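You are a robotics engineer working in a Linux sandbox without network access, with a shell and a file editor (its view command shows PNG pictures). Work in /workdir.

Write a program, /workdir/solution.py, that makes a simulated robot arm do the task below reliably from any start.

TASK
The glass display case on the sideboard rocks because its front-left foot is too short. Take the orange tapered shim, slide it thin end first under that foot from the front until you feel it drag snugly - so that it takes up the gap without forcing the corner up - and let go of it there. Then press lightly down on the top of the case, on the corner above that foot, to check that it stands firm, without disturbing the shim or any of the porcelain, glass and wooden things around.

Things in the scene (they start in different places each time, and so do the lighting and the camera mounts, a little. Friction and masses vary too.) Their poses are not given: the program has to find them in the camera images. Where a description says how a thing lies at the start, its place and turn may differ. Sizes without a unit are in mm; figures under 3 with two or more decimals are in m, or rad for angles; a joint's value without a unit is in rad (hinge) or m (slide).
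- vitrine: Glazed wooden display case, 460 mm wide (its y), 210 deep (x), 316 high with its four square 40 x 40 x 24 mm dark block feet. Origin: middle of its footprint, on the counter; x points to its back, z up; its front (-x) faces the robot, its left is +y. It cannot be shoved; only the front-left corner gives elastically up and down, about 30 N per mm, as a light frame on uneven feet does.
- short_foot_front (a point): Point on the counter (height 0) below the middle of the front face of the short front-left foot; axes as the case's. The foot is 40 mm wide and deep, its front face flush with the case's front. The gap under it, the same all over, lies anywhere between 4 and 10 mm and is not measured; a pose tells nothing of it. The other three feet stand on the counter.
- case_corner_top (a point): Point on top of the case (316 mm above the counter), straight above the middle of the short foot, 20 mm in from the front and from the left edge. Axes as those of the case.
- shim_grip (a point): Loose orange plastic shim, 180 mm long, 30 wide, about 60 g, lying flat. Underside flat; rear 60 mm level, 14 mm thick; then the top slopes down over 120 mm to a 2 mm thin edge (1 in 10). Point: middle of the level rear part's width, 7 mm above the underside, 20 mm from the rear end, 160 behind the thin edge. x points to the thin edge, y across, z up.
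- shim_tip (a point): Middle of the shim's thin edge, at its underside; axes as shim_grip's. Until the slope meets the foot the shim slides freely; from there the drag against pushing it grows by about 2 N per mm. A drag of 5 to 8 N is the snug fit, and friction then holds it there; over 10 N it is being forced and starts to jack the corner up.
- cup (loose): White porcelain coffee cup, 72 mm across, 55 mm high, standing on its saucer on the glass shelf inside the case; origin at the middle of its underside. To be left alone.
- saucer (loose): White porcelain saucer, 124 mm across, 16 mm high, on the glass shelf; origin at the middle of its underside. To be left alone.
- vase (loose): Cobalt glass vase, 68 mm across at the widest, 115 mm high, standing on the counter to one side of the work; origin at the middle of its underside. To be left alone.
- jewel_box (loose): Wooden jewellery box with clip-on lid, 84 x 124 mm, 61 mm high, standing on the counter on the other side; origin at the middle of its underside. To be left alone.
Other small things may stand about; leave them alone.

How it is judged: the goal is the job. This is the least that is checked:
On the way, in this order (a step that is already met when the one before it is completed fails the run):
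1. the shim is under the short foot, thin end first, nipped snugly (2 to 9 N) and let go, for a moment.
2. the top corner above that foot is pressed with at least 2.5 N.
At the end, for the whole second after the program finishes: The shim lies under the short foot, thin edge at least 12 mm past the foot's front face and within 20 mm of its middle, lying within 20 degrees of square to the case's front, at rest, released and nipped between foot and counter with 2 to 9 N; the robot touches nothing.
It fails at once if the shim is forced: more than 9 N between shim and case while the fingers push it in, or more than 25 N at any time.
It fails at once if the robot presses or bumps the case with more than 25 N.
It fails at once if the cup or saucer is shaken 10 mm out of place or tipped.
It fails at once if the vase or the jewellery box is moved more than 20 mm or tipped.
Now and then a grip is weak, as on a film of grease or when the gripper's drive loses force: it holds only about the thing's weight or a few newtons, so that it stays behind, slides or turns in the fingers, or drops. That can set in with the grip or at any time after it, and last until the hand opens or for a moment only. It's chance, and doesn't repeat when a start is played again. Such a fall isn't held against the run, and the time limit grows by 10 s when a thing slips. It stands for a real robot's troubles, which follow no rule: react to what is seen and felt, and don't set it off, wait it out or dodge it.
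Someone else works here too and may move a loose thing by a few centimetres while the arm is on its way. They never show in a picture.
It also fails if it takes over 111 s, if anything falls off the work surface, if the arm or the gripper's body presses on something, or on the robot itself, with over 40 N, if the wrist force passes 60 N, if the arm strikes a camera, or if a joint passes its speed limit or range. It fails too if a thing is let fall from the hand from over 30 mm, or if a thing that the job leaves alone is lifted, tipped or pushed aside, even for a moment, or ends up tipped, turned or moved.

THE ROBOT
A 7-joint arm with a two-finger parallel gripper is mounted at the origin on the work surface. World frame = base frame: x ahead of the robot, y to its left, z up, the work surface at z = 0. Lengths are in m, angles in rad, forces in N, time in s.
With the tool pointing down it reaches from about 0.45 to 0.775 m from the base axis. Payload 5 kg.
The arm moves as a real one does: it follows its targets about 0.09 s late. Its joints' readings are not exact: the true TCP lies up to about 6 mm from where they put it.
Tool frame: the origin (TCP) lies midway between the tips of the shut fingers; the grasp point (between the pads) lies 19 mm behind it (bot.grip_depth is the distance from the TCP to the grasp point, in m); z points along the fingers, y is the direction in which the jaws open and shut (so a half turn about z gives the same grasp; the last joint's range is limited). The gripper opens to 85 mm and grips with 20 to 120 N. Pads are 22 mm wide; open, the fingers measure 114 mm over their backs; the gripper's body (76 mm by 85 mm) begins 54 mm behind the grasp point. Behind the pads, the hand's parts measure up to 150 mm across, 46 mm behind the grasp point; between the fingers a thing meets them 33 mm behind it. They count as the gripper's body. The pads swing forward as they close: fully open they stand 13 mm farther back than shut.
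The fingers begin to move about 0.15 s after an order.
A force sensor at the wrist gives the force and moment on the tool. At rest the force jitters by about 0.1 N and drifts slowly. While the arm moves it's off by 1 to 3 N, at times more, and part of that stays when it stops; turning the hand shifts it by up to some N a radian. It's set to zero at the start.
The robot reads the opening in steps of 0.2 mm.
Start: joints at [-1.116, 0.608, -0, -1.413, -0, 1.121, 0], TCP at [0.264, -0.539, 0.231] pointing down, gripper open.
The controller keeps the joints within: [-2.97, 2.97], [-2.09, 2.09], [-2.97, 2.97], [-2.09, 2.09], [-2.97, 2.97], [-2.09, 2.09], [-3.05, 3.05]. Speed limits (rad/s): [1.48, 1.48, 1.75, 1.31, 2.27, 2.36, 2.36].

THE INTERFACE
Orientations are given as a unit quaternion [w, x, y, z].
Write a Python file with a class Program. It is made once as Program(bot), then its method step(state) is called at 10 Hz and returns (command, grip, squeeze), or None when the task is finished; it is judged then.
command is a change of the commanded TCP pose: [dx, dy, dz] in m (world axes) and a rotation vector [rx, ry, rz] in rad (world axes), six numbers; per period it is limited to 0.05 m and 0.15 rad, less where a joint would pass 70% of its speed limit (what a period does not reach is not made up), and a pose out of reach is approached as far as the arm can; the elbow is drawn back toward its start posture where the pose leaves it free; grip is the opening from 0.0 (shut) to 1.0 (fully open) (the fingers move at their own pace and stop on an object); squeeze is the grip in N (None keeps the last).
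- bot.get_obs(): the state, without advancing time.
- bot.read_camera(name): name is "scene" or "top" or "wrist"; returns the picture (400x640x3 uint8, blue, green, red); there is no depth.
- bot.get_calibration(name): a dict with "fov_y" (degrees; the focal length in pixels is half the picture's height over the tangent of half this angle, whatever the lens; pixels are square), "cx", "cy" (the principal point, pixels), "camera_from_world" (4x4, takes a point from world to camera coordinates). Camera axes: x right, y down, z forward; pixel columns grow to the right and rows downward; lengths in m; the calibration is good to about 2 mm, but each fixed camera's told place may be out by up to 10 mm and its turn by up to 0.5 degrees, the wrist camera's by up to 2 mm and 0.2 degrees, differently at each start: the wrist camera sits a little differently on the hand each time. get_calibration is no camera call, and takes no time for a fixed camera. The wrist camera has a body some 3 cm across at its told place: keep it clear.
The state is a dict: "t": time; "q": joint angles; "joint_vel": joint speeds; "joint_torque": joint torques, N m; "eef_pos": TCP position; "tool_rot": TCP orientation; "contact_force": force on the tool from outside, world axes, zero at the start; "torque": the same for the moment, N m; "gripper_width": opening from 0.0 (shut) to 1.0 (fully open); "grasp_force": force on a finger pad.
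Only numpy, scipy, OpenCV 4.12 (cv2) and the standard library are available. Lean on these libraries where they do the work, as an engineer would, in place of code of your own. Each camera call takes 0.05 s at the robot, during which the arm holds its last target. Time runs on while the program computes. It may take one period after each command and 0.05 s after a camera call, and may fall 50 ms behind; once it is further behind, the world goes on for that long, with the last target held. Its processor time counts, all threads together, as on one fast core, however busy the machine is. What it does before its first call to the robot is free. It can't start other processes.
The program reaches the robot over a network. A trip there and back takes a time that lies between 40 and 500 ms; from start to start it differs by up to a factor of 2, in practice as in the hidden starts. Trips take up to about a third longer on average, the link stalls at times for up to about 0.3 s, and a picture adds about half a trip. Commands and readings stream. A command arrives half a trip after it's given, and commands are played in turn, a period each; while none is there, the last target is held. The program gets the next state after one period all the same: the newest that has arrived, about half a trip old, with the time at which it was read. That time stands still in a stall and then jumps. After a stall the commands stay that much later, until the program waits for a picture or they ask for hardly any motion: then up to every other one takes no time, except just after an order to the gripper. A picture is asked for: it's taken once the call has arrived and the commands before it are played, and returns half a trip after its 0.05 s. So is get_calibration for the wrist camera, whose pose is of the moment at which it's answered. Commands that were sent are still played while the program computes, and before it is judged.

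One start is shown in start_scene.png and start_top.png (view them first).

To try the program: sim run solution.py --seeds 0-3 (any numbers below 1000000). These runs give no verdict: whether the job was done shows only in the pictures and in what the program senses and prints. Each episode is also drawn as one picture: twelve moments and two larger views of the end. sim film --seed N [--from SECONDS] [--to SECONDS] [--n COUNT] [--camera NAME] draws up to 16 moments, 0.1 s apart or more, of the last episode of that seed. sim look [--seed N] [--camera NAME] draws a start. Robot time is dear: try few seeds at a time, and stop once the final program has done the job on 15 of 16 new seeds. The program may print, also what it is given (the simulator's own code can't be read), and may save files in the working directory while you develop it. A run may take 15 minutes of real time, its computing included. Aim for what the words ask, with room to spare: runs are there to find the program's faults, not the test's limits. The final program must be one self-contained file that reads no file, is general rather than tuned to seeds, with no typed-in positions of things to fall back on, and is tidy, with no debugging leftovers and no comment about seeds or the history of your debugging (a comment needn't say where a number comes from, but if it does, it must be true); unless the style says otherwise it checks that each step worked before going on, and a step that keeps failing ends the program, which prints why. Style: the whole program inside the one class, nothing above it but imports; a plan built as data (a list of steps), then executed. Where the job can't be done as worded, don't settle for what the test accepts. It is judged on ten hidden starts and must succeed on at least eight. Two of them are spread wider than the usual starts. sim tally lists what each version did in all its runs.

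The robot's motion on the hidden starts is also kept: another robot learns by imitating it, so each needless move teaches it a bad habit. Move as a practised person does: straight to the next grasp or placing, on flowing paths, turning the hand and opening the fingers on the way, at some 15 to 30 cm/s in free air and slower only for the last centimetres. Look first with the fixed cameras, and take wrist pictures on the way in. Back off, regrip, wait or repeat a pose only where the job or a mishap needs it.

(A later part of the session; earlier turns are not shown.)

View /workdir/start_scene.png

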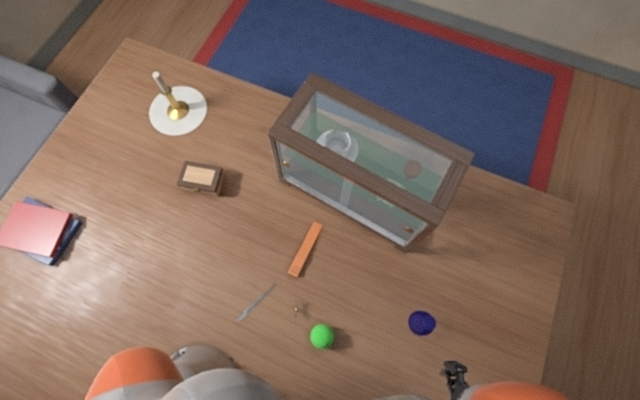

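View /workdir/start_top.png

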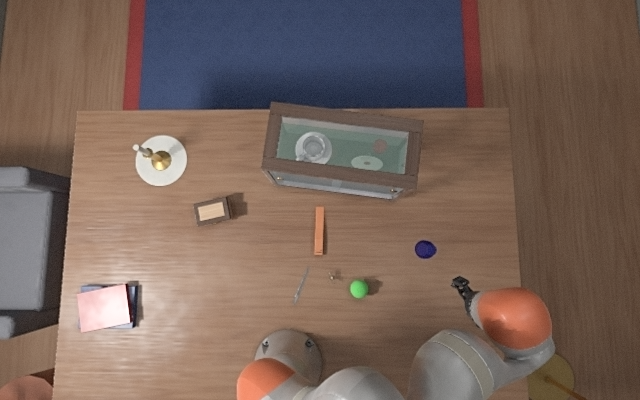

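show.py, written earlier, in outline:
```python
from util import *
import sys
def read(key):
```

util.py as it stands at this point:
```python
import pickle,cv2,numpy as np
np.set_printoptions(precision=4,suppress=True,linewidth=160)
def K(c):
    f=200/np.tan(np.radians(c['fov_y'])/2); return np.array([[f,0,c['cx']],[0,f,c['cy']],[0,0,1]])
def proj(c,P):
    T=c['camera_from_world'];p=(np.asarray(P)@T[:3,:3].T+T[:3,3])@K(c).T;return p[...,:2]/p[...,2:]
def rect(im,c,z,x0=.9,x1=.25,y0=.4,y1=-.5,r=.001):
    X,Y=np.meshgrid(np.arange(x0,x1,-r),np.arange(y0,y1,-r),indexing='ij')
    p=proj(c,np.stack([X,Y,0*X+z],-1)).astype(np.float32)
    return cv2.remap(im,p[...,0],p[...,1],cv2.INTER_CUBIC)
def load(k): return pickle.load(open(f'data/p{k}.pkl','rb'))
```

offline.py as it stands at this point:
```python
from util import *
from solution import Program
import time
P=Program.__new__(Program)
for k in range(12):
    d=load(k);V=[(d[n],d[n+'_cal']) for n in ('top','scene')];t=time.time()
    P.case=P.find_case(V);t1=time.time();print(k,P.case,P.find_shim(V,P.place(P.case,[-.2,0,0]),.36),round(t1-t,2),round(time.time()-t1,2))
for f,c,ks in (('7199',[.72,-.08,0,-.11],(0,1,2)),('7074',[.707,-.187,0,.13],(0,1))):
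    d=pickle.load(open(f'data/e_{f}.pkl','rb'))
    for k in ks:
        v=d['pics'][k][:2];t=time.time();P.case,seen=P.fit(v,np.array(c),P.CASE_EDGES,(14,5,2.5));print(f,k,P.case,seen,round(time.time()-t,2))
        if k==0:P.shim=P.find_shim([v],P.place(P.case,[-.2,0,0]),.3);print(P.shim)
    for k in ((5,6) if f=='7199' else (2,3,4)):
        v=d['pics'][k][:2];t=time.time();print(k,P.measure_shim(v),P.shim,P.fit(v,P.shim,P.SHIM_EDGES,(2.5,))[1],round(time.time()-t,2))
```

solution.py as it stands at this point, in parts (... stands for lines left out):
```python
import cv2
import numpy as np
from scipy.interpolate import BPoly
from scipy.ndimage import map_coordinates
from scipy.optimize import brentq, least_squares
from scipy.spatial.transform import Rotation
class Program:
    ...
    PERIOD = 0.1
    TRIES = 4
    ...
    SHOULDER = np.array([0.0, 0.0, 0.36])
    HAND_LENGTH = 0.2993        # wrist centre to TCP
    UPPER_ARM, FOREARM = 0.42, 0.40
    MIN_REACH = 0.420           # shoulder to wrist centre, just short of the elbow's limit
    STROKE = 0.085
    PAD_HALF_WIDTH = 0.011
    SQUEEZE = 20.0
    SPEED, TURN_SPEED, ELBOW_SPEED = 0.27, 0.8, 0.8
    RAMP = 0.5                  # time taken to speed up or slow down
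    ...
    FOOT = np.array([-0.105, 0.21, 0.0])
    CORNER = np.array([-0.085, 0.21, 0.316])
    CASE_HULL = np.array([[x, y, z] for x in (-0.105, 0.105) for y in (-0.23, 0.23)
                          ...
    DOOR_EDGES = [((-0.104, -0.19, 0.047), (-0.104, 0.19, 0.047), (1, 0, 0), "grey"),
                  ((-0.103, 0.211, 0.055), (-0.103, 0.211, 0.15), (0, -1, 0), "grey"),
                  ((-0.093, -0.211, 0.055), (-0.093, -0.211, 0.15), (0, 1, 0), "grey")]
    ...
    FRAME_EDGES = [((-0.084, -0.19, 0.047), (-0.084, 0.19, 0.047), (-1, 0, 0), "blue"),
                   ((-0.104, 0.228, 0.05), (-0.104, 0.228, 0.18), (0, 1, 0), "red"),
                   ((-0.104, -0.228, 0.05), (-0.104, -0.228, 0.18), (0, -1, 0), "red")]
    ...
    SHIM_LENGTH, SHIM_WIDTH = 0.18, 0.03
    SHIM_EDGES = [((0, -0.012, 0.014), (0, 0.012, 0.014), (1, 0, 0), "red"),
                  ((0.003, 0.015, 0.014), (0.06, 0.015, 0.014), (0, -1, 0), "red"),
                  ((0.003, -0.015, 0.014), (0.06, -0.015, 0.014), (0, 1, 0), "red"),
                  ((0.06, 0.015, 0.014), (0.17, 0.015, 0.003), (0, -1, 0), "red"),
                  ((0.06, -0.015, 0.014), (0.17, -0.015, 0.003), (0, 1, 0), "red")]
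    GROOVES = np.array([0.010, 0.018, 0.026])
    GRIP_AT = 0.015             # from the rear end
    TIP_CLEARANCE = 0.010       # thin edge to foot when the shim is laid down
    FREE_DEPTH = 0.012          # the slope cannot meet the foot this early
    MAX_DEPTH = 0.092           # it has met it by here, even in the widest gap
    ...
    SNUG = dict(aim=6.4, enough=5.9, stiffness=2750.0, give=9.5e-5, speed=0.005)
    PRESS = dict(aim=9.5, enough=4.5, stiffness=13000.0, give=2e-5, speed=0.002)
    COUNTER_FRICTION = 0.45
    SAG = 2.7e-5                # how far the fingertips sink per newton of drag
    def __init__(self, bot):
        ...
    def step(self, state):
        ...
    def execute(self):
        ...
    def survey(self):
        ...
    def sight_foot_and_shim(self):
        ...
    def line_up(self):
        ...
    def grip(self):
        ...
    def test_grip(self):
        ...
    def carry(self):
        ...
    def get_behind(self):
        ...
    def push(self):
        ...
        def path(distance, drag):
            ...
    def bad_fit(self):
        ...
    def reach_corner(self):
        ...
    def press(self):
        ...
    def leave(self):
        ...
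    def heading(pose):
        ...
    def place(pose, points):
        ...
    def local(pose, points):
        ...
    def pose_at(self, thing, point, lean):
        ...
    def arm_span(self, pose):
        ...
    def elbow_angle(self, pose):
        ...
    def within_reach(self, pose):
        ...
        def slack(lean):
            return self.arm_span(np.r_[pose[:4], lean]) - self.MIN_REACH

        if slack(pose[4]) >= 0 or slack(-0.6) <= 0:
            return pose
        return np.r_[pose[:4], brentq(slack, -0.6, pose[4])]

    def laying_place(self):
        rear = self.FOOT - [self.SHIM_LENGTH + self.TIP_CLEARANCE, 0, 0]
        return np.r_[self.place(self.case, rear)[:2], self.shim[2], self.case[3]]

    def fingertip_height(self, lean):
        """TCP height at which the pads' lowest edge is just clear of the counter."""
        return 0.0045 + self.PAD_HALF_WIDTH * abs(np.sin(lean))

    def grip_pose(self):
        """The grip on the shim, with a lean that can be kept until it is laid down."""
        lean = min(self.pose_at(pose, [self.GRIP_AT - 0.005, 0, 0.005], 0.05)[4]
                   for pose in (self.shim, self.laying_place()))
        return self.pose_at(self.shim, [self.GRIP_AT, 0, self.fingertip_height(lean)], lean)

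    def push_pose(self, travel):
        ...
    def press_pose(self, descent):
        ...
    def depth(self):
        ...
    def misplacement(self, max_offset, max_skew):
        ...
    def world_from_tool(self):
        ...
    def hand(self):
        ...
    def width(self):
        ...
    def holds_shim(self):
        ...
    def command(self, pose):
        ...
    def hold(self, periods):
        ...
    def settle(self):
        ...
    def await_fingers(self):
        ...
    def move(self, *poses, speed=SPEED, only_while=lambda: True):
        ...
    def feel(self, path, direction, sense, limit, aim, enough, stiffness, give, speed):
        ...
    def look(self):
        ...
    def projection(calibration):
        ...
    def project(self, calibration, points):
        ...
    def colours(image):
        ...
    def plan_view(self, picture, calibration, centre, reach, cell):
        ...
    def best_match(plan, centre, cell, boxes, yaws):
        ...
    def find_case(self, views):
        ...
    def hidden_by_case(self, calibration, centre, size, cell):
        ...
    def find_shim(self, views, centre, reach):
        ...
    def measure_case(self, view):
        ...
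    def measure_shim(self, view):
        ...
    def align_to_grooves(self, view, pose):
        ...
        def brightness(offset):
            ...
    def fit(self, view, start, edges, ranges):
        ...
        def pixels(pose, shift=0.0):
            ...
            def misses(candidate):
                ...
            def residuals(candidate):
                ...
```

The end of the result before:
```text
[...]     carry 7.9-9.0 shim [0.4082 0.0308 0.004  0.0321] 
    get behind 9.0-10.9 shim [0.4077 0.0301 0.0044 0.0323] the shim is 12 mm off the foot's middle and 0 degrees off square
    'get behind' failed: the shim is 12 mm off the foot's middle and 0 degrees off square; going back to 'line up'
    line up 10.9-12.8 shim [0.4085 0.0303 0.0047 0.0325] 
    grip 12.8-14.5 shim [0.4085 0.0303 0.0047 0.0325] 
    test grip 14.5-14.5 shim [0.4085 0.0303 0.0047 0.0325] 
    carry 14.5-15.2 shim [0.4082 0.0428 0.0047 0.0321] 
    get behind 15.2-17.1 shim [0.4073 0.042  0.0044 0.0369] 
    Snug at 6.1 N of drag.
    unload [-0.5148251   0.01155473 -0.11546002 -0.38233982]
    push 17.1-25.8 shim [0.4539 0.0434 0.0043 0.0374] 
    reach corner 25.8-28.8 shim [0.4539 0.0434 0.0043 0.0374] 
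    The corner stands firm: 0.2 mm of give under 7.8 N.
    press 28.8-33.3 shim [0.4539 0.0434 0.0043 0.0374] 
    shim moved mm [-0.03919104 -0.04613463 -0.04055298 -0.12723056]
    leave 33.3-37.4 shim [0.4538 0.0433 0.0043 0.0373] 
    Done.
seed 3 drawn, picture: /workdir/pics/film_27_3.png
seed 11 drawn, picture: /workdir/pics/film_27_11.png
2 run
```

```bash
cd /workdir; python3 -c "
from show import *
for k in ('08472','92351'):
    log,_=read(k);F=np.array([l[2]['contact_force'] for l in log])
    for t in dict.fromkeys(l[0] for l in log):
        f=F[[l[0]==t for l in log]];print(t,f[np.linalg.norm(f,axis=1).argmax()].round(1),end='; ')
    f=F[[l[0]=='push' for l in log]];print();print(f[-34:-8].T.round(1))
"; cat solution.py
```

```text
 [ 0.  -0.1 -0.3]; sight [-0.6 -2.2 -0.8]; line up [-1.7  0.1  2.2]; grip [-1.7  0.1  6.2]; carry [-1.5  0.4  6.3]; get behind [-0.   0.2 -1.5]; push [-8.3 -0.2  5.7]; reach corner [ 0.  -0.9 -3.7]; press [-2.7 -0.1  7.8]; leave [-3.  -0.1  7.8]; 
[[-1.1 -0.9 -1.  -1.  -1.3 -1.4 -1.  -0.9 -1.1 -2.3 -4.  -5.6 -7.2 -8.3 -8.3 -8.  -7.9 -7.6 -7.8 -7.8 -7.5 -7.8 -7.7 -7.9 -8.2 -7.7]
 [-0.2 -0.1 -0.3 -0.   0.1  0.4 -0.2 -0.1  0.  -0.1 -0.2 -0.1 -0.2 -0.2 -0.3 -0.3  0.1 -0.4 -0.   0.1 -0.4 -0.2 -0.4 -0.3 -0.3 -0.5]
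 [ 0.  -0.  -0.3  0.4  0.5  0.2  0.4  0.2  0.5  1.2  3.4  3.9  5.   5.7  5.1  4.2  3.5  2.9  2.5  2.6  2.5  2.   2.   2.4  2.3  2. ]]
 [-0.2 -0.1  0. ]; sight [ 0.5 -2.2 -0.9]; line up [-2.1  0.2  2.3]; grip [-1.4  0.7  8.5]; carry [-1.5  0.7  8.1]; get behind [0.9 0.4 0.5]; push [-7.   0.4  2.7]; reach corner [ 3.4 -0.8  0.5]; press [-2.2  0.2  7.9]; leave [-2.6  0.1  7.8]; 
[[-0.3 -0.2  0.  -0.1 -0.4 -0.7 -0.6 -0.2 -0.4 -0.5 -0.5 -0.5 -0.7 -1.3 -3.2 -5.1 -6.8 -7.  -6.7 -6.  -6.1 -6.1 -6.2 -6.7 -6.4 -5.9]
 [-0.5 -0.  -0.  -0.1  0.5  0.3  0.1 -0.  -0.   0.1  0.1  0.   0.4  0.2 -0.1  0.3  0.2  0.4  0.6  0.3  0.4  0.3  0.6  0.1  0.2  0.6]
 [-0.  -0.2 -0.3 -0.2  0.2  0.3 -0.1 -0.2 -0.4 -0.6 -0.4 -0.1 -0.  -0.1  0.6  1.7  2.7  2.7  1.5  0.7 -0.1 -0.4 -0.3  0.1 -0.1 -0.6]]
import cv2
import numpy as np
from scipy.interpolate import BPoly
from scipy.ndimage import map_coordinates
from scipy.optimize import brentq, least_squares
from scipy.spatial.transform import Rotation


class Program:
    """Shim the short foot of the display case, then press on the corner above it.

    The shim is laid flat before the foot and pushed home with the fingertips. Lying free,
    it passes only its drag on to the wrist, and the hand can lean back as it goes in,
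    which keeps the wrist camera off the case.

    A hand pose is [x, y, z, yaw, lean]: the wrist camera is on the side yaw points to, and
    a positive lean tips the hand back from it. A thing's pose is [x, y, z, yaw], z being
    the height of the counter as the arm's readings have it. The case's origin is the middle
    of its footprint, the shim's the middle of its rear end. Units: m, rad, N, s.
    """

    PERIOD = 0.1
    TRIES = 4

    # Arm and hand.
    SHOULDER = np.array([0.0, 0.0, 0.36])
    HAND_LENGTH = 0.2993        # wrist centre to TCP
    UPPER_ARM, FOREARM = 0.42, 0.40
    MIN_REACH = 0.420           # shoulder to wrist centre, just short of the elbow's limit
    STROKE = 0.085
    PAD_HALF_WIDTH = 0.011
    SQUEEZE = 20.0
    SPEED, TURN_SPEED, ELBOW_SPEED = 0.27, 0.8, 0.8
    RAMP = 0.5                  # time taken to speed up or slow down

    # Case, in its own frame.
    FOOT = np.array([-0.105, 0.21, 0.0])
    CORNER = np.array([-0.085, 0.21, 0.316])
    CASE_HULL = np.array([[x, y, z] for x in (-0.105, 0.105) for y in (-0.23, 0.23)
                          for z in (0.02, 0.316)])
    # An edge: its two ends, the direction in which the colour measure rises, that measure.
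    # Where the grey doors and their track meet the wood: plain in any light, but soft.
    DOOR_EDGES = [((-0.104, -0.19, 0.047), (-0.104, 0.19, 0.047), (1, 0, 0), "grey"),
                  ((-0.103, 0.211, 0.055), (-0.103, 0.211, 0.15), (0, -1, 0), "grey"),
                  ((-0.093, -0.211, 0.055), (-0.093, -0.211, 0.15), (0, 1, 0), "grey")]
    # The back of the track and the outsides of the posts: sharp, but with others close by.
    FRAME_EDGES = [((-0.084, -0.19, 0.047), (-0.084, 0.19, 0.047), (-1, 0, 0), "blue"),
                   ((-0.104, 0.228, 0.05), (-0.104, 0.228, 0.18), (0, 1, 0), "red"),
                   ((-0.104, -0.228, 0.05), (-0.104, -0.228, 0.18), (0, -1, 0), "red")]

    # Shim, in its own frame.
    SHIM_LENGTH, SHIM_WIDTH = 0.18, 0.03
    SHIM_EDGES = [((0, -0.012, 0.014), (0, 0.012, 0.014), (1, 0, 0), "red"),
                  ((0.003, 0.015, 0.014), (0.06, 0.015, 0.014), (0, -1, 0), "red"),
                  ((0.003, -0.015, 0.014), (0.06, -0.015, 0.014), (0, 1, 0), "red"),
                  ((0.06, 0.015, 0.014), (0.17, 0.015, 0.003), (0, -1, 0), "red"),
                  ((0.06, -0.015, 0.014), (0.17, -0.015, 0.003), (0, 1, 0), "red")]
    GROOVES = np.array([0.010, 0.018, 0.026])
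    GRIP_AT = 0.015             # from the rear end
    TIP_CLEARANCE = 0.010       # thin edge to foot when the shim is laid down
    FREE_DEPTH = 0.012          # the slope cannot meet the foot this early
    MAX_DEPTH = 0.092           # it has met it by here, even in the widest gap

    # Feeling for contact: the force aimed at, the least that counts as reached, the force
    # per metre commanded, the arm's own give per newton and the top speed.
    SNUG = dict(aim=6.4, enough=5.9, stiffness=2750.0, give=9.5e-5, speed=0.005)
    PRESS = dict(aim=9.5, enough=4.5, stiffness=13000.0, give=2e-5, speed=0.002)
    COUNTER_FRICTION = 0.45
    SAG = 2.7e-5                # how far the fingertips sink per newton of drag

    def __init__(self, bot):
        self.bot = bot
        self.state = bot.get_obs()
        self.target = self.hand()
        self.opening = self.STROKE
        self.case = self.shim = None
        self.wrist_lens = bot.get_calibration("wrist")
        self.camera_from_tool = self.wrist_lens["camera_from_world"] @ self.world_from_tool()
        # Each step: its name, its action, and the step to go back to if it fails.
        self.plan = [("survey", self.survey, "survey"),
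                     ("sight", self.sight_foot_and_shim, "sight"),
                     ("line up", self.line_up, "sight"),
                     ("grip", self.grip, "line up"),
                     ("test grip", self.test_grip, "grip"),
                     ("carry", self.carry, "line up"),
                     ("get behind", self.get_behind, "line up"),
                     ("push", self.push, "get behind"),
                     ("reach corner", self.reach_corner, "reach corner"),
                     ("press", self.press, "reach corner"),
                     ("leave", self.leave, "leave")]
        self.commands = self.execute()

    def step(self, state):
        self.state = state
        return next(self.commands, None)

    def execute(self):
        """Run the plan. An action yields commands and returns why it failed, or None."""
        names = [name for name, _, _ in self.plan]
        failures = dict.fromkeys(names, 0)
        index = 0
        while index < len(self.plan):
            name, action, fallback = self.plan[index]
            trouble = yield from action()
            if trouble is None:
                index += 1
                continue
            failures[name] += 1
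            if failures[name] == self.TRIES:
                print(f"Giving up, '{name}' failed {self.TRIES} times: {trouble}")
                return
            print(f"'{name}' failed: {trouble}; going back to '{fallback}'")
            index = names.index(fallback)
        print("Done.")

    # ---------------------------------------------------------------- steps

    def survey(self):
        """Find case and shim roughly, with the two fixed cameras."""
        views = [(self.bot.read_camera(name), self.bot.get_calibration(name))
                 for name in ("top", "scene")]
        self.case = self.find_case(views)
        if self.case is not None:
            self.shim = self.find_shim(views, self.place(self.case, [-0.2, 0, 0]), 0.36)
        if self.case is None or self.shim is None:
            yield from self.hold(3)
            return f"the {'case' if self.case is None else 'shim'} is not to be seen"

    def sight_foot_and_shim(self):
        """On the way in, take one wrist picture of the case's base and the shim."""
        side = np.clip(self.local(self.case, self.shim[:3])[1], -0.02, 0.06)
        goal = self.pose_at(self.case, [-0.26, side, 0.25], 0.3)
        rise = np.r_[self.target[:2], goal[2], self.target[3:]]
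        self.opening = 0.062
        yield from self.move(*([rise] if self.target[2] < 0.15 else []), goal)
        view = self.look()
        case = self.measure_case(view)
        if case is None:
            return "the case's front-left corner is not clear in the wrist picture"
        self.case = case
        shim = self.find_shim([view], self.place(case, [-0.2, side, 0]), 0.3)
        if shim is None:
            return "the shim is not in the wrist picture"
        self.shim = np.r_[shim[:2], case[2], shim[3]]

    def line_up(self):
        """Stop just over the shim's thick end and measure its place and height."""
        if self.depth() > 0.05:
            return "the shim lies too far under the case to be gripped"
        self.opening = 0.062
        if self.target[2] < 0.03:
            yield from self.await_fingers()
        for _ in range(3):
            goal = self.grip_pose() + [0, 0, 0.035, 0, 0]
            above = np.r_[goal[:2], goal[2] + 0.3 * abs(self.target[2] - goal[2]), goal[3:]]
            rise = np.r_[self.target[:2], goal[2], self.target[3:]]
            yield from self.move(*([rise, rise] if self.target[2] < 0.03 else [above]), goal)
            if not self.measure_shim(self.look()):
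                return "the shim's thick end is not under the hand"
            offset = self.grip_pose() - self.target
            if np.hypot(*offset[:2]) < 0.015 and abs(offset[3]) < 0.2:
                return None
        return "the shim does not keep its place"

    def grip(self):
        """Go down round the thick end and shut the fingers on it."""
        if self.opening == 0:
            self.opening = 0.045
            yield from self.await_fingers()
        else:
            goal = self.grip_pose()
            yield from self.move(goal + [0, 0, 0.02, 0, 0], goal, speed=0.08)
        self.opening = 0
        yield from self.await_fingers()
        if abs(self.width() - self.SHIM_WIDTH) > 0.004:
            return f"the fingers stopped {self.width() * 1000:.0f} mm apart"

    def test_grip(self):
        for _ in range(3):
            if self.holds_shim():
                return None
            yield from self.hold(1)
        return f"the grip is weak ({self.state['grasp_force']:.0f} N)"

    def carry(self):
        """Skim the shim over the counter to lie square before the foot."""
        start = self.target.copy()
        goal = self.pose_at(self.laying_place(), [self.GRIP_AT, 0, 0], start[4])
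        goal[2] = start[2] + 0.001
        tip = self.local(self.case, self.place(self.shim, [self.SHIM_LENGTH, 0, 0]))
        draw_back = max(0.0, tip[0] - self.FOOT[0] + self.TIP_CLEARANCE)
        outward = -np.r_[self.heading(self.case), 0, 0]
        lift = np.array([0, 0, 0.006, 0, 0])
        yield from self.move(start + lift + 1.5 * draw_back * outward,
                             (start + goal) / 2 + lift + 0.5 * draw_back * outward,
                             goal + lift + 0.005 * outward, goal,
                             speed=0.18, only_while=self.holds_shim)
        arrived = np.allclose(self.target[:3], goal[:3], atol=0.002)
        under_hand = self.target if arrived else self.hand()
        self.shim = np.r_[under_hand[:2] - self.GRIP_AT * self.heading(under_hand)[:2],
                          self.shim[2], under_hand[3]]
        if not arrived:
            return "the shim slipped in the fingers"

    def get_behind(self):
        """Let the shim lie, bring the fingertips together behind it and check its aim."""
        if self.opening == 0:
            self.opening = 0.044
            yield from self.hold(3)
        yield from self.move(self.push_pose(-0.005), speed=0.1)
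        self.opening = 0.009
        yield from self.settle()
        if not self.measure_shim(self.look()):
            return "the shim is not in front of the fingers"
        return self.misplacement(0.007, 0.08)

    def push(self):
        """Slide the shim in, briskly while it must be free, then by feel until it drags snugly."""
        ahead = self.heading(self.shim)
        travel = max(self.FREE_DEPTH - self.depth(), -0.005)
        if travel > 0:
            yield from self.move(self.push_pose(0), self.push_pose(travel), speed=0.035)

        def path(distance, drag):
            return self.push_pose(travel + distance) + [0, 0, self.SAG * drag, 0, 0]

        # Whatever the fingertips press down adds friction that is not the foot's.
        sense = -ahead - [0, 0, self.COUNTER_FRICTION]
        limit = self.MAX_DEPTH - self.depth() - travel
        distance, drag, _ = yield from self.feel(path, ahead, sense, limit, **self.SNUG)
        self.shim[:3] += (travel + distance) * ahead
        if drag < self.SNUG["enough"]:
            return f"no snug drag within the shim's slope ({drag:.1f} N)"
        print(f"Snug at {drag:.1f} N of drag.")
        return self.bad_fit()

    def bad_fit(self):
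        """What a wrist picture shows to be wrong with the shim's seat, or None."""
        if not self.measure_shim(self.look()):
            return "the shim is not in front of the fingers"
        if not self.FREE_DEPTH + 0.002 < self.depth() < self.MAX_DEPTH:
            return f"the shim stopped {self.depth() * 1000:.0f} mm under the foot"
        return self.misplacement(0.012, 0.17)

    def reach_corner(self):
        """Back straight off the shim and swing up over the case's front, to above the corner."""
        goal = self.press_pose(0)
        if self.target[2] > self.CORNER[2] - 0.02:
            yield from self.move(goal)
        else:
            ahead, up = np.r_[self.heading(self.case), 0, 0], np.array([0, 0, 1.0, 0, 0])
            back = self.target - 0.05 * ahead
            high = np.r_[back[:2], goal[2:]]
            yield from self.move(back, back + 0.2 * up, high + 0.08 * up, goal + 0.07 * up, goal)
        yield from self.settle()

    def press(self):
        """Press lightly on the corner and feel that it does not sink."""
        up = np.array([0.0, 0.0, 1.0])
        _, force, sunk = yield from self.feel(lambda distance, _: self.press_pose(distance),
                                              -up, up, 0.016, **self.PRESS)
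        if force < self.PRESS["enough"]:
            return "the top of the case is not where it should be"
        if sunk > 0.001:
            return f"the corner sank {sunk * 1000:.1f} mm"
        print(f"The corner stands firm: {sunk * 1000:.1f} mm of give under {force:.1f} N.")

    def leave(self):
        pressing = self.state["contact_force"][2]
        yield from self.move(self.target + [0, 0, 0.03, 0, 0])
        if self.state["contact_force"][2] > pressing - 2 and self.hand()[2] < self.CORNER[2] + 0.02:
            return "the hand is still on the case"

    # ---------------------------------------------------------------- geometry of the job

    @staticmethod
    def heading(pose):
        return np.array([np.cos(pose[3]), np.sin(pose[3]), 0.0])

    @staticmethod
    def place(pose, points):
        """Points of a thing's frame, in the world."""
        return Rotation.from_rotvec([0, 0, pose[3]]).apply(points) + pose[:3]
< truncated lines 292-358 >
...oot's middle "
                    f"and {abs(np.degrees(skew)):.0f} degrees off square")

    # ---------------------------------------------------------------- arm and hand

    def world_from_tool(self):
        frame = np.eye(4)
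        frame[:3, :3] = Rotation.from_quat(np.roll(self.state["tool_rot"], -1)).as_matrix()
        frame[:3, 3] = self.state["eef_pos"]
        return frame

    def hand(self):
        """The hand's pose as last read."""
        x, y, z = self.world_from_tool()[:3, 0]
        return np.r_[self.state["eef_pos"], np.arctan2(y, x), np.arcsin(z)]

    def width(self):
        return self.state["gripper_width"] * self.STROKE

    def holds_shim(self):
        return (abs(self.width() - self.SHIM_WIDTH) < 0.004
                and self.state["grasp_force"] > 0.4 * self.SQUEEZE)

    def command(self, pose):
        """The command that takes the target to `pose`."""
        old, new = (Rotation.from_euler("ZYX", [p[3], -p[4], np.pi]) for p in (self.target, pose))
        change = np.r_[pose[:3] - self.target[:3], (new * old.inv()).as_rotvec()]
        self.target = np.array(pose)
        return change, self.opening / self.STROKE, self.SQUEEZE

    def hold(self, periods):
        for _ in range(periods):
            yield self.command(self.target)

    def settle(self):
        """Hold until the arm is read to be at rest, and take that reading as the target."""
        for _ in range(15):
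            before = self.state
            yield from self.hold(1)
            moved = np.linalg.norm(self.state["eef_pos"] - before["eef_pos"])
            if self.state["t"] > before["t"] + 0.05 and moved < 0.0001:
                break
        self.target = self.hand()

    def await_fingers(self):
        """Hold still until the fingers have reached their opening or stopped on something."""
        first = self.width()
        for _ in range(15):
            before = self.width()
            yield from self.hold(1)
            stopped = abs(self.width() - before) < 0.001 < abs(self.width() - first)
            if abs(self.width() - self.opening) < 0.003 or (
                    stopped and self.width() < self.SHIM_WIDTH + 0.004 and self.opening == 0):
                return

    def move(self, *poses, speed=SPEED, only_while=lambda: True):
        """Follow the Bezier curve of these poses, easing in and out; brake if told to."""
        curve = BPoly(np.array([self.target, *poses])[:, None], [0, 1])
        grid = np.linspace(0, 1, 60)
        track = np.array([self.within_reach(pose) for pose in curve(grid)])
        steps = np.diff(track, axis=0)
        pace = np.max([np.linalg.norm(steps[:, :3], axis=1) / speed,
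                       np.linalg.norm(steps[:, 3:], axis=1) / self.TURN_SPEED,
                       abs(np.diff([self.elbow_angle(pose) for pose in track])) / self.ELBOW_SPEED],
                      axis=0)
        cruise = np.r_[0, np.cumsum(pace)]
        count = int(np.ceil((cruise[-1] + self.RAMP) / self.PERIOD))
        times = (np.arange(count) + 0.5) * self.PERIOD
        rates = np.sin(np.pi / 2 * np.minimum(np.minimum(times, times[::-1]) / self.RAMP, 1)) ** 2
        done, brake = 0.0, 1.0
        for rate in rates * cruise[-1] / rates.sum():
            if brake < 1 or not only_while():
                brake -= 0.3
                if brake < 0:
                    return
            done += rate * brake
            yield self.command(self.within_reach(curve(np.interp(done, cruise, grid))))

    def feel(self, path, direction, sense, limit, aim, enough, stiffness, give, speed):
        """Creep along `path` until the force along `sense` stands at about `aim`.

        The target never runs further ahead of the last reading than would raise the force
        to `aim`, so a late or stalled link slows the hand but cannot make it overshoot.
        Force is counted from what was read a little earlier on the way, which removes the
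        sensor's drift. Returns the distance gone, the force, and the give since contact.
        """
        origin = path(0, 0)[:3]
        places, readings = [], []
        distance = load = 0.0
        touched, reached, last_time = 0.0, 0, -np.inf
        for _ in range(400):
            place = (self.state["eef_pos"] - origin) @ direction
            if self.state["t"] > last_time:
                last_time = self.state["t"]
                places.append(place)
                readings.append(self.state["contact_force"] @ sense)
                free = np.array(readings)[np.array(places) < place - 1.3 * aim / stiffness]
                zero = np.median(free[-12:] if len(free) >= 3 else readings[:3])
                force = readings[-1] - zero
                load = np.mean(readings[-2:]) - zero
                reached = reached + 1 if load >= enough else 0
                touched = place if load < 1.2 else touched
            if reached == 3 or place > limit:
                break
            room = place + force * give + (aim - force) / stiffness - distance
            least = 0.05 / stiffness if load < enough and room > -1.5 / stiffness else 0.0
            distance += np.clip(0.6 * room, least, speed * self.PERIOD)
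            yield self.command(path(distance, max(load - 0.5, 0)))
        return distance, load, place - touched

    # ---------------------------------------------------------------- seeing

    def look(self):
        """A wrist picture with its calibration. A view is such a pair."""
        image = self.bot.read_camera("wrist")
        self.state = self.bot.get_obs()
        pose = self.camera_from_tool @ np.linalg.inv(self.world_from_tool())
        return image, dict(self.wrist_lens, camera_from_world=pose)

    @staticmethod
    def projection(calibration):
        focal = 200 / np.tan(np.radians(calibration["fov_y"]) / 2)
        lens = np.array([[focal, 0, calibration["cx"]], [0, focal, calibration["cy"]], [0, 0, 1]])
        return lens @ calibration["camera_from_world"][:3]

    def project(self, calibration, points):
        return cv2.perspectiveTransform(np.reshape(points, (-1, 1, 3)),
                                        self.projection(calibration))[:, 0]

    @staticmethod
    def colours(image):
        """Colour measures that depend little on how bright the light is."""
        smooth = cv2.GaussianBlur(image.astype(np.float32), (0, 0), 0.8)
        blue, green, red = cv2.split(smooth)
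        log_blue, log_green, log_red = cv2.split(cv2.log(smooth + 8))
        warm = log_red - (log_green + log_blue) / 2
        return {"blue": log_blue, "red": red / 160, "grey": log_blue - log_red, "warm": warm,
                "orange": warm + cv2.log(np.maximum(red - (green + blue) / 2, 5))}

    def plan_view(self, picture, calibration, centre, reach, cell):
        """Resample a picture on the level square about `centre`: columns along x, rows along y."""
        size = 2 * round(reach / cell) + 1
        x, y = centre[:2] - size // 2 * cell
        world_from_cell = np.array([[cell, 0, x], [0, cell, y], [0, 0, centre[2]], [0, 0, 1]])
        return cv2.warpPerspective(picture, self.projection(calibration) @ world_from_cell,
                                   (size, size), flags=cv2.INTER_LINEAR | cv2.WARP_INVERSE_MAP)

    @staticmethod
    def best_match(plan, centre, cell, boxes, yaws):
        """Score and pose of the best fit of concentric boxes (half length, half width, weight)."""
        half = int(max(np.hypot(a, b) for a, b, _ in boxes) / cell) + 1
        y, x = np.mgrid[-half:half + 1, -half:half + 1].astype(np.float32) * cell
        best = (-np.inf, None)
        for yaw in yaws:
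            cos, sin = float(np.cos(yaw)), float(np.sin(yaw))
            along, across = abs(x * cos + y * sin), abs(y * cos - x * sin)
            template = sum(weight * np.clip((a - along) / cell + 0.5, 0, 1)
                           * np.clip((b - across) / cell + 0.5, 0, 1) for a, b, weight in boxes)
            _, score, _, spot = cv2.minMaxLoc(cv2.matchTemplate(plan, template, cv2.TM_CCORR))
            if score > best[0]:
                xy = centre[:2] + (np.array(spot) + half - len(plan) // 2) * cell
                best = (score, np.r_[xy, 0.0, yaw])
        return best[0] * cell ** 2, best[1]

    def find_case(self, views):
        """The top of the case is a brown frame round a pane that is not brown."""
        centre, cell = np.array([0.65, 0.0, self.CORNER[2]]), 0.005
        boxes = [(0.095, 0.22, 1.0), (0.07, 0.195, -2.2), (0.045, 0.17, 1.2)]
        brown = sum(self.plan_view(np.clip((self.colours(image)["warm"] - 0.05) / 0.1, 0, 1),
                                   calibration, centre, 0.65, cell)
                    for image, calibration in views) / len(views)
        score, pose = self.best_match(brown, centre, cell, boxes, np.radians(np.arange(-30, 31, 2)))
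        frame_area = 4 * (0.095 * 0.22 - 0.07 * 0.195)
        return pose if score > 0.4 * frame_area else None

    def hidden_by_case(self, calibration, centre, size, cell):
        """The cells of a plan view that the case hides from the camera."""
        eye = np.linalg.inv(calibration["camera_from_world"])[:3, 3]
        rays = self.place(self.case, self.CASE_HULL) - eye
        shadow = eye[:2] + rays[:, :2] * (centre[2] - eye[2]) / np.minimum(rays[:, 2:], -0.03)
        outline = cv2.convexHull(np.int32((shadow - centre[:2]) / cell + size // 2))
        return cv2.fillConvexPoly(np.zeros((size, size), np.uint8), outline, 1) > 0

    def find_shim(self, views, centre, reach):
        """The shim is a bar more orange than the counter, and may be partly out of sight."""
        centre, cell = centre + [0, 0, 0.01], 0.003
        disc = cv2.getStructuringElement(cv2.MORPH_ELLIPSE, (17, 17))
        evidence = 0
        for image, calibration in views:
            orange = self.colours(image)["orange"]
            plan = self.plan_view(orange, calibration, centre, reach, cell)
            visible = (plan > 0) & ~self.hidden_by_case(calibration, centre, len(plan), cell)
            plan = np.maximum(plan * visible, np.percentile(orange, 40).astype(np.float32))
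            bar = np.clip(cv2.morphologyEx(plan, cv2.MORPH_TOPHAT, disc) / 0.2 - 1, -1, 1)
            evidence += bar * visible / len(views)
        half_length, half_width = self.SHIM_LENGTH / 2, self.SHIM_WIDTH / 2
        score, pose = self.best_match(evidence, centre, cell, [(half_length, half_width, 1.0)],
                                      self.case[3] + np.radians(np.arange(-70, 71, 2)))
        if score < 0.25 * self.SHIM_LENGTH * self.SHIM_WIDTH:
            return None
        return np.r_[self.place(pose, [-half_length, 0, 0]), pose[3]]

    def measure_case(self, view):
        """The case's pose from a wrist picture of its base: first the track, then the posts."""
        pose = np.r_[self.case[:2], 0.0, self.case[3]]
        pose, _ = self.fit(view, pose, self.DOOR_EDGES[:1], (28, 8))
        pose, _ = self.fit(view, np.r_[pose[:2], 0.0, pose[3]], self.DOOR_EDGES, (20, 10, 5))
        pose, seen = self.fit(view, pose, self.DOOR_EDGES + self.FRAME_EDGES, (3.5, 2.5))
        track, left_post = seen[0] + seen[3], seen[1] + seen[4]
        return pose if track >= 20 and left_post >= 12 and abs(pose[2]) < 0.012 else None

    def measure_shim(self, view):
        """Update the shim's pose from a close wrist picture; False if it is not there."""
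        rough = self.find_shim([view], self.place(self.shim, [0.09, 0, 0]), 0.22)
        if rough is None:
            return False
        rough[2] = self.shim[2]
        rough = self.align_to_grooves(view, rough)
        if rough is None:
            return False
        pose, seen = self.fit(view, rough, self.SHIM_EDGES, (6, 4, 2.5))
        if seen[0] < 8 or min(seen[1] + seen[3], seen[2] + seen[4]) < 20:
            return False
        self.shim = pose
        return True

    def align_to_grooves(self, view, pose):
        """Shift a rough pose along the shim onto the dark grooves that mark its thick end."""
        shifts = np.arange(-0.02, 0.02, 0.0003)

        def brightness(offset):
            x = (shifts[:, None] + self.GROOVES + offset).ravel()
            line = self.place(pose, np.c_[x, np.zeros_like(x), np.full_like(x, 0.014)])
            return map_coordinates(view[0][..., 2] + 1.0, self.project(view[1], line).T[::-1],
                                   order=1, mode="nearest").reshape(len(shifts), -1)

        darkness = (1 - brightness(0) / np.minimum(brightness(-0.003), brightness(0.003))).min(1)
        if darkness.max() < 0.15:
            return None
        return np.r_[self.place(pose, [shifts[darkness.argmax()], 0, 0]), pose[3]]

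    def fit(self, view, start, edges, ranges):
        """Fit a thing's pose to its edges, looking for them within ever fewer pixels.

        Returns the pose and, for each edge, at how many of 30 points it was found.
        """
        image, calibration = view
        measures = self.colours(image)
        points = np.concatenate([np.linspace(a, b, 30) for a, b, _, _ in edges])
        rises = np.repeat([rise for _, _, rise, _ in edges], 30, axis=0)

        def pixels(pose, shift=0.0):
            return self.project(calibration, self.place(pose, points + shift))

        pose = start
        for span in ranges:
            guess = pixels(pose)
            normals = np.gradient(guess.reshape(-1, 30, 2), axis=1).reshape(-1, 2)[:, ::-1] * [1, -1]
            normals *= np.sign(np.sum(normals * (pixels(pose, 0.001 * rises) - guess), 1))[:, None]
            normals /= np.linalg.norm(normals, axis=1, keepdims=True)
            offsets = np.arange(-span, span + 0.1, 0.25)
            probes = (guess[:, None] + offsets[:, None] * normals[:, None]).reshape(len(edges), -1, 2)
            profiles = np.concatenate([
                map_coordinates(measures[edge[3]], probe.T[::-1], order=1, mode="nearest")
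                for edge, probe in zip(edges, probes)]).reshape(len(points), -1)
            slopes = profiles[:, 4:] - profiles[:, :-4]
            peaks = slopes.max(axis=1, keepdims=True)
            near_peak = abs(np.arange(slopes.shape[1]) - slopes.argmax(axis=1)[:, None]) <= 6
            weights = np.maximum(slopes - 0.5 * peaks, 0) * near_peak + 1e-9
            found = guess + normals * (weights @ offsets[2:-2] / weights.sum(axis=1))[:, None]
            usable = (peaks[:, 0] > 0.025) & np.all(
                (guess > 4) & (guess < np.array(image.shape[1::-1]) - 5), axis=1)

            def misses(candidate):
                return np.sum((pixels(candidate) - found) * normals, axis=1)

            def residuals(candidate):
                return np.r_[misses(candidate)[usable], (candidate - start) / [0.02, 0.02, 0.0025, 0.1]]

            pose = least_squares(residuals, pose, loss="cauchy", f_scale=span / 5, x_scale=0.01,
                                 max_nfev=15).x
        return pose, (usable & (abs(misses(pose)) < 1.2)).reshape(-1, 30).sum(axis=1)
```

```bash
cd /workdir; python3 - <<'E'
s=open('solution.py').read()
def rep(a,b):
    global s
    assert s.count(a)==1,(a,s.count(a)); s=s.replace(a,b)
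def between(a,b,new):
    global s
    i=s.index(a);j=s.index(b,i);s=s[:i]+new+s[j:]
rep('''                     ("reach corner", self''','''                     ("check fit", self.check_fit, "check fit"),
                     ("reach corner", self''')
between("        return self.bad_fit()","    def reach_corner",'''
    def check_fit(self):
        """See that the shim sits under the foot; if in doubt, step back for another look."""
        if not self.measure_shim(self.look()):
            trouble = "the shim is not in front of the fingers"
        elif not self.FREE_DEPTH + 0.002 < self.depth() < self.MAX_DEPTH:
            trouble = f"the shim stopped {self.depth() * 1000:.0f} mm under the foot"
        else:
            trouble = self.misplacement(0.012, 0.17)
        if trouble:
            yield from self.move(self.target - 0.008 * np.r_[self.heading(self.shim), 0, 0])
        return trouble

''')
between("        pressing = self.state","\n    # ---------------------------------------------------------------- geometry",'''        """Lift the fingertips off the case."""
        pressed_at = self.hand()[2]
        yield from self.move(self.target + [0, 0, 0.03, 0, 0])
        yield from self.settle()
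        if self.hand()[2] < pressed_at + 0.02:
            return "the hand has not left the case"
''')
between('        start = self.target.copy()\n        goal = self.pose_at(self.laying',"        arrived =",'''        *route, goal = self.carry_route(self.target)[1:]
        yield from self.move(*route, goal, speed=0.18, only_while=self.holds_shim)
''')
between("    def laying_place","    def fingertip_height",'''    def carry_route(self, start):
        """Control poses from the grip to the foot, first drawing the thin edge out if need be."""
        grip = self.FOOT - [self.TIP_CLEARANCE + self.SHIM_LENGTH - self.GRIP_AT, 0, 0]
        goal = np.r_[self.place(self.case, grip)[:2], start[2] + 0.001, self.case[3], start[4]]
        outward = -np.r_[self.heading(self.case), 0, 0]
        draw_out = max(0.0, self.depth() + self.TIP_CLEARANCE) * outward
        lift = np.array([0, 0, 0.006, 0, 0])
        return [start, start + lift + 1.5 * draw_out, (start + goal) / 2 + lift + 0.5 * draw_out,
                goal + lift + 0.005 * outward, goal]

''')
between("        lean = min(self.pose_at","        return self.pose_at(self.shim, [self.GRIP_AT",'''        route = self.carry_route(self.pose_at(self.shim, [self.GRIP_AT, 0, 0.005], 0.05))
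        lean = min(self.within_reach(pose)[4] for pose in self.bezier(route)(np.linspace(0, 1, 12)))
''')
rep("        curve = BPoly(np.array([self.target, *poses])[:, None], [0, 1])\n","        curve = self.bezier([self.target, *poses])\n")
rep("    def move(self",'''    @staticmethod
    def bezier(poses):
        return BPoly(np.array(poses)[:, None], [0, 1])

    def move(self''')
between("            plan = np.maximum(plan * visible","        half_length, half_width",'''            counter = np.percentile(orange, 40).astype(np.float32)
            excess = cv2.morphologyEx(np.maximum(plan * visible, counter), cv2.MORPH_TOPHAT, disc)
            # Dull cells may be the hand in the way: they speak less against the shim.
            bar = np.where(plan < counter - 1.2, -0.3, np.clip(excess / 0.2 - 1, -1, 1))
            evidence += np.float32(bar * visible / len(views))
''')
between("        side = np.clip(","        self.opening = 0.062\n        yield from self.move(*([rise] if self.target[2] < 0.15",'''        side = np.clip(self.local(self.case, self.shim[:3])[1], -0.02, 0.06)
        goal = self.pose_at(self.case, [-0.26, side, 0.25], 0.3)
        if np.linalg.norm(goal[:3] - self.target[:3]) < 0.03:
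            goal = self.pose_at(self.case, [-0.27, side + 0.06, 0.3], 0.3)
        rise = np.r_[self.target[:2], goal[2], self.target[3:]]
''')
rep('''"""On the way in, take one wrist picture of the case's base and the shim."""''','''"""On the way in, picture the case's base and the shim; a retry looks from elsewhere."""''')
rep('''        if shim is None:
            return "the shim is not in the wrist picture"
        self.shim = np.r_[shim[:2], case[2], shim[3]]
''','''        if shim is not None:
            self.shim = shim
        self.shim[2] = case[2]
''')
rep('''    def test_grip(self):
''','''    def test_grip(self):
        """Feel that the fingers really squeeze."""
''')
rep('"""Colour measures that depend little on how bright the light is."""','"""The colour measures by which edges and things are told apart."""')
rep("slows the hand but cannot make it overshoot.","slows the hand instead of making it overshoot.")
open('solution.py','w').write(s)
E
cat > geo.py <<'E'
from util import *
from solution import Program
P=Program.__new__(Program);rng=np.random.default_rng(1);P.opening=0
from scipy.spatial.transform import Rotation as Rot
def boxd(p,lo,hi): return np.linalg.norm(np.maximum(np.maximum(lo-p,p-hi),0),axis=-1)
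res=[];O=np.array([[x,y,0] for x in np.linspace(-.015,.165,19) for y in(-.015,.015)])
for it in range(250):
    P.case=np.array([rng.uniform(.68,.8),rng.uniform(-.29,-.03),0,rng.uniform(-.22,.22)])
    P.shim=np.array([rng.uniform(.36,.48),rng.uniform(-.24,.01),0,rng.uniform(-.6,.6)])
    tip=P.local(P.case,P.place(P.shim,[.18,0,0]))
    if P.depth()>.035 or (P.depth()>-.015 and abs(tip[1])>.165):continue
    P.target=np.array([.2636,-.539,.2313,-1.116,0]);T={};oc=P.command
    def run(n,g):
        T[n]=[]
        for c in g:T[n].append(P.target.copy())
    side=np.clip(P.local(P.case,P.shim[:3])[1],-.02,.06);run('sight',P.move(P.pose_at(P.case,[-.26,side,.25],.3)))
    t=P.target;R=Rot.from_euler('ZYX',[t[3],-t[4],np.pi]);Tt=np.eye(4);Tt[:3,:3]=R.as_matrix();Tt[:3,3]=t[:3]
    C=np.array([[0,-.9489,-.3154,.08],[1,0,0,.0056],[0,-.3154,.9489,-.1434],[0,0,0,1]]);cal=dict(fov_y=64.28,cx=318,cy=198,camera_from_world=np.linalg.inv(Tt@C))
    row=P.project(cal,P.place(P.case,[[-.104,.211,.047]]))[0,1]
    g=P.grip_pose();h=g+[0,0,.035,0,0];run('down',P.move(np.r_[h[:2],h[2]+.3*(t[2]-h[2]),h[3:]],h));T['down'].append(g);P.target=g
    run('carry',P.move(*P.carry_route(g)[1:],speed=.18));c=np.array(T['carry'])
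    pts=P.local(P.case,np.concatenate([P.place(p,O) for p in c]))[:,:2];foot=min(boxd(pts,np.array([-.105,y]),np.array([-.065,y+.04])).min() for y in(.19,-.23))
    P.shim=np.r_[P.target[:2]-.015*P.heading(P.target)[:2],0,P.case[3]];T['push']=[P.push_pose(x) for x in np.linspace(-.005,.095,20)];P.target=T['push'][-1]
    P.settle=lambda:iter(());run('up',P.reach_corner());cam=[]
    for n,v in T.items():
        q=np.array([Rot.from_euler('ZYX',[t[3],-t[4],np.pi]).apply([[.08,.0056,-.1434],[0,0,-.2993]])+t[:3] for t in v])
        cam.append(boxd(P.local(P.case,q.reshape(-1,3)),np.array([-.105,-.23,0]),np.array([.105,.23,.316])).reshape(-1,2).min(0))
    cam=np.array(cam);res.append(np.r_[cam[:,0]*1e3,cam[:,1].min()*1e3,foot*1e3,row,g[4],np.ptp(c[:,4]),P.arm_span(P.target)])
res=np.array(res);print(len(res),'cam: sight down carry push up | wrist foot row lean dlean span');print(np.percentile(res,[0,2,10,50,100],axis=0).round(2))
E
python3 geo.py; cat > shimtest.py <<'E'
from show import *
from solution import Program
import glob
P=Program.__new__(Program)
for f in sorted(glob.glob('data/r_*')):
    o=[]
    for im,c,tag,case,shim in read(f[7:12])[1]:
        P.case,P.shim=case,shim.copy()
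        if tag in('line up','get behind','push','check fit'):
            r=P.find_shim([(im,c)],P.place(P.shim,[.09,0,0]),.22);ok=P.measure_shim((im,c));seen=P.fit((im,c),P.shim,P.SHIM_EDGES,(2.5,))[1]
            o.append(f"{tag[:4]} {ok} {P.local(P.shim,r[:3])[0]*1e3:.0f},{P.local(P.shim,r[:3])[1]*1e3:.0f} {seen[0]},{seen[1]+seen[3]},{seen[2]+seen[4]}")
    print(f[7:12],' | '.join(o))
E
python3 shimtest.py; sed -i '/^for f,c,ks/,$d' offline.py; python3 offline.py
```

```text
218 cam: sight down carry push up | wrist foot row lean dlean span
[[136.04  48.85  49.28  43.67  43.88 110.97   2.27  56.28  -0.14   0.     0.59]
 [140.47  57.11  57.54  44.88  45.46 129.08   7.84  63.34  -0.12   0.     0.6 ]
 [149.6   73.79  74.2   44.88  45.5  141.94  10.    77.65  -0.06   0.     0.62]
 [153.57 123.73  96.06  44.88  45.53 144.06  10.    83.79   0.05   0.     0.67]
 [153.57 153.42 102.27  44.88  45.55 144.06  10.    83.79   0.05   0.     0.77]]
01935 line True -7,-0 30,49,49 | get  True -3,1 30,40,39
08472 line True -4,1 13,50,48 | get  True -2,1 30,40,40 | line True -4,0 15,50,49 | get  True -2,1 30,40,40 | push True -4,1 30,42,42 | push True -2,1 30,42,42
08571 line True -4,2 30,50,50 | get  True -3,2 30,40,40 | chec True -5,-1 30,42,42
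11609 line True -4,2 21,50,50 | get  True -3,0 30,40,40 | chec True -4,1 30,42,42
29936 line True -5,-1 30,46,46 | line True -4,3 19,51,51 | get  True -2,1 30,41,41
31805 line True -2,1 30,49,49 | get  True -3,1 30,40,40 | push True -0,1 30,43,43
35918 line True -1,1 9,51,51 | line True -4,2 24,51,50 | get  True -3,-1 30,40,40 | push True -2,2 30,43,43
46256 line True -3,0 30,49,49 | line True -7,2 30,51,51 | get  True -3,0 30,40,40 | push True -3,0 30,42,42
87865 line True 0,0 30,50,50 | get  True -3,2 30,40,40
92351 line True -3,-2 30,51,51 | get  True -3,1 30,40,40 | line True -4,0 17,51,51 | get  True -2,1 30,40,40 | push True -2,1 30,43,43 | push True -3,0 30,42,42
94101 line True -4,1 30,56,56 | line True -5,2 30,49,49 | get  True -4,-1 30,40,40 | push True -4,-1 30,41,42
0 [ 0.72   -0.08    0.     -0.1047] [ 0.45   -0.0376  0.     -0.1396] 0.05 0.04
1 [ 0.76   -0.18    0.     -0.0349] [ 0.4485 -0.1962  0.     -0.3491] 0.05 0.04
2 [ 0.765  -0.17    0.     -0.1396] [ 0.4504 -0.1216  0.      0.1047] 0.05 0.04
3 [ 0.72   -0.16    0.      0.0349] [ 0.4512 -0.0681  0.      0.0349] 0.04 0.04
4 [ 0.76   -0.095   0.      0.0698] [ 0.4017 -0.0517  0.     -0.0698] 0.05 0.04
5 [ 0.705  -0.185   0.      0.1396] [ 0.4187 -0.1132  0.     -0.4189] 0.05 0.04
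6 [ 0.74   -0.145   0.     -0.0349] [ 0.4048 -0.0458  0.      0.2443] 0.05 0.04
7 [ 0.74   -0.135   0.      0.1396] [ 0.4389 -0.0885  0.      0.2094] 0.05 0.04
8 [ 0.775  -0.125   0.      0.1047] [ 0.4015 -0.1571  0.     -0.3491] 0.05 0.04
9 [ 0.725  -0.22    0.      0.0698] [ 0.3949 -0.0846  0.      0.1745] 0.05 0.04
10 [ 0.745  -0.235   0.     -0.1047] [ 0.4365 -0.1727  0.      0.1745] 0.05 0.04
11 [ 0.71   -0.235   0.     -0.1047] [ 0.3976 -0.1459  0.      0.2793] 0.04 0.04
```

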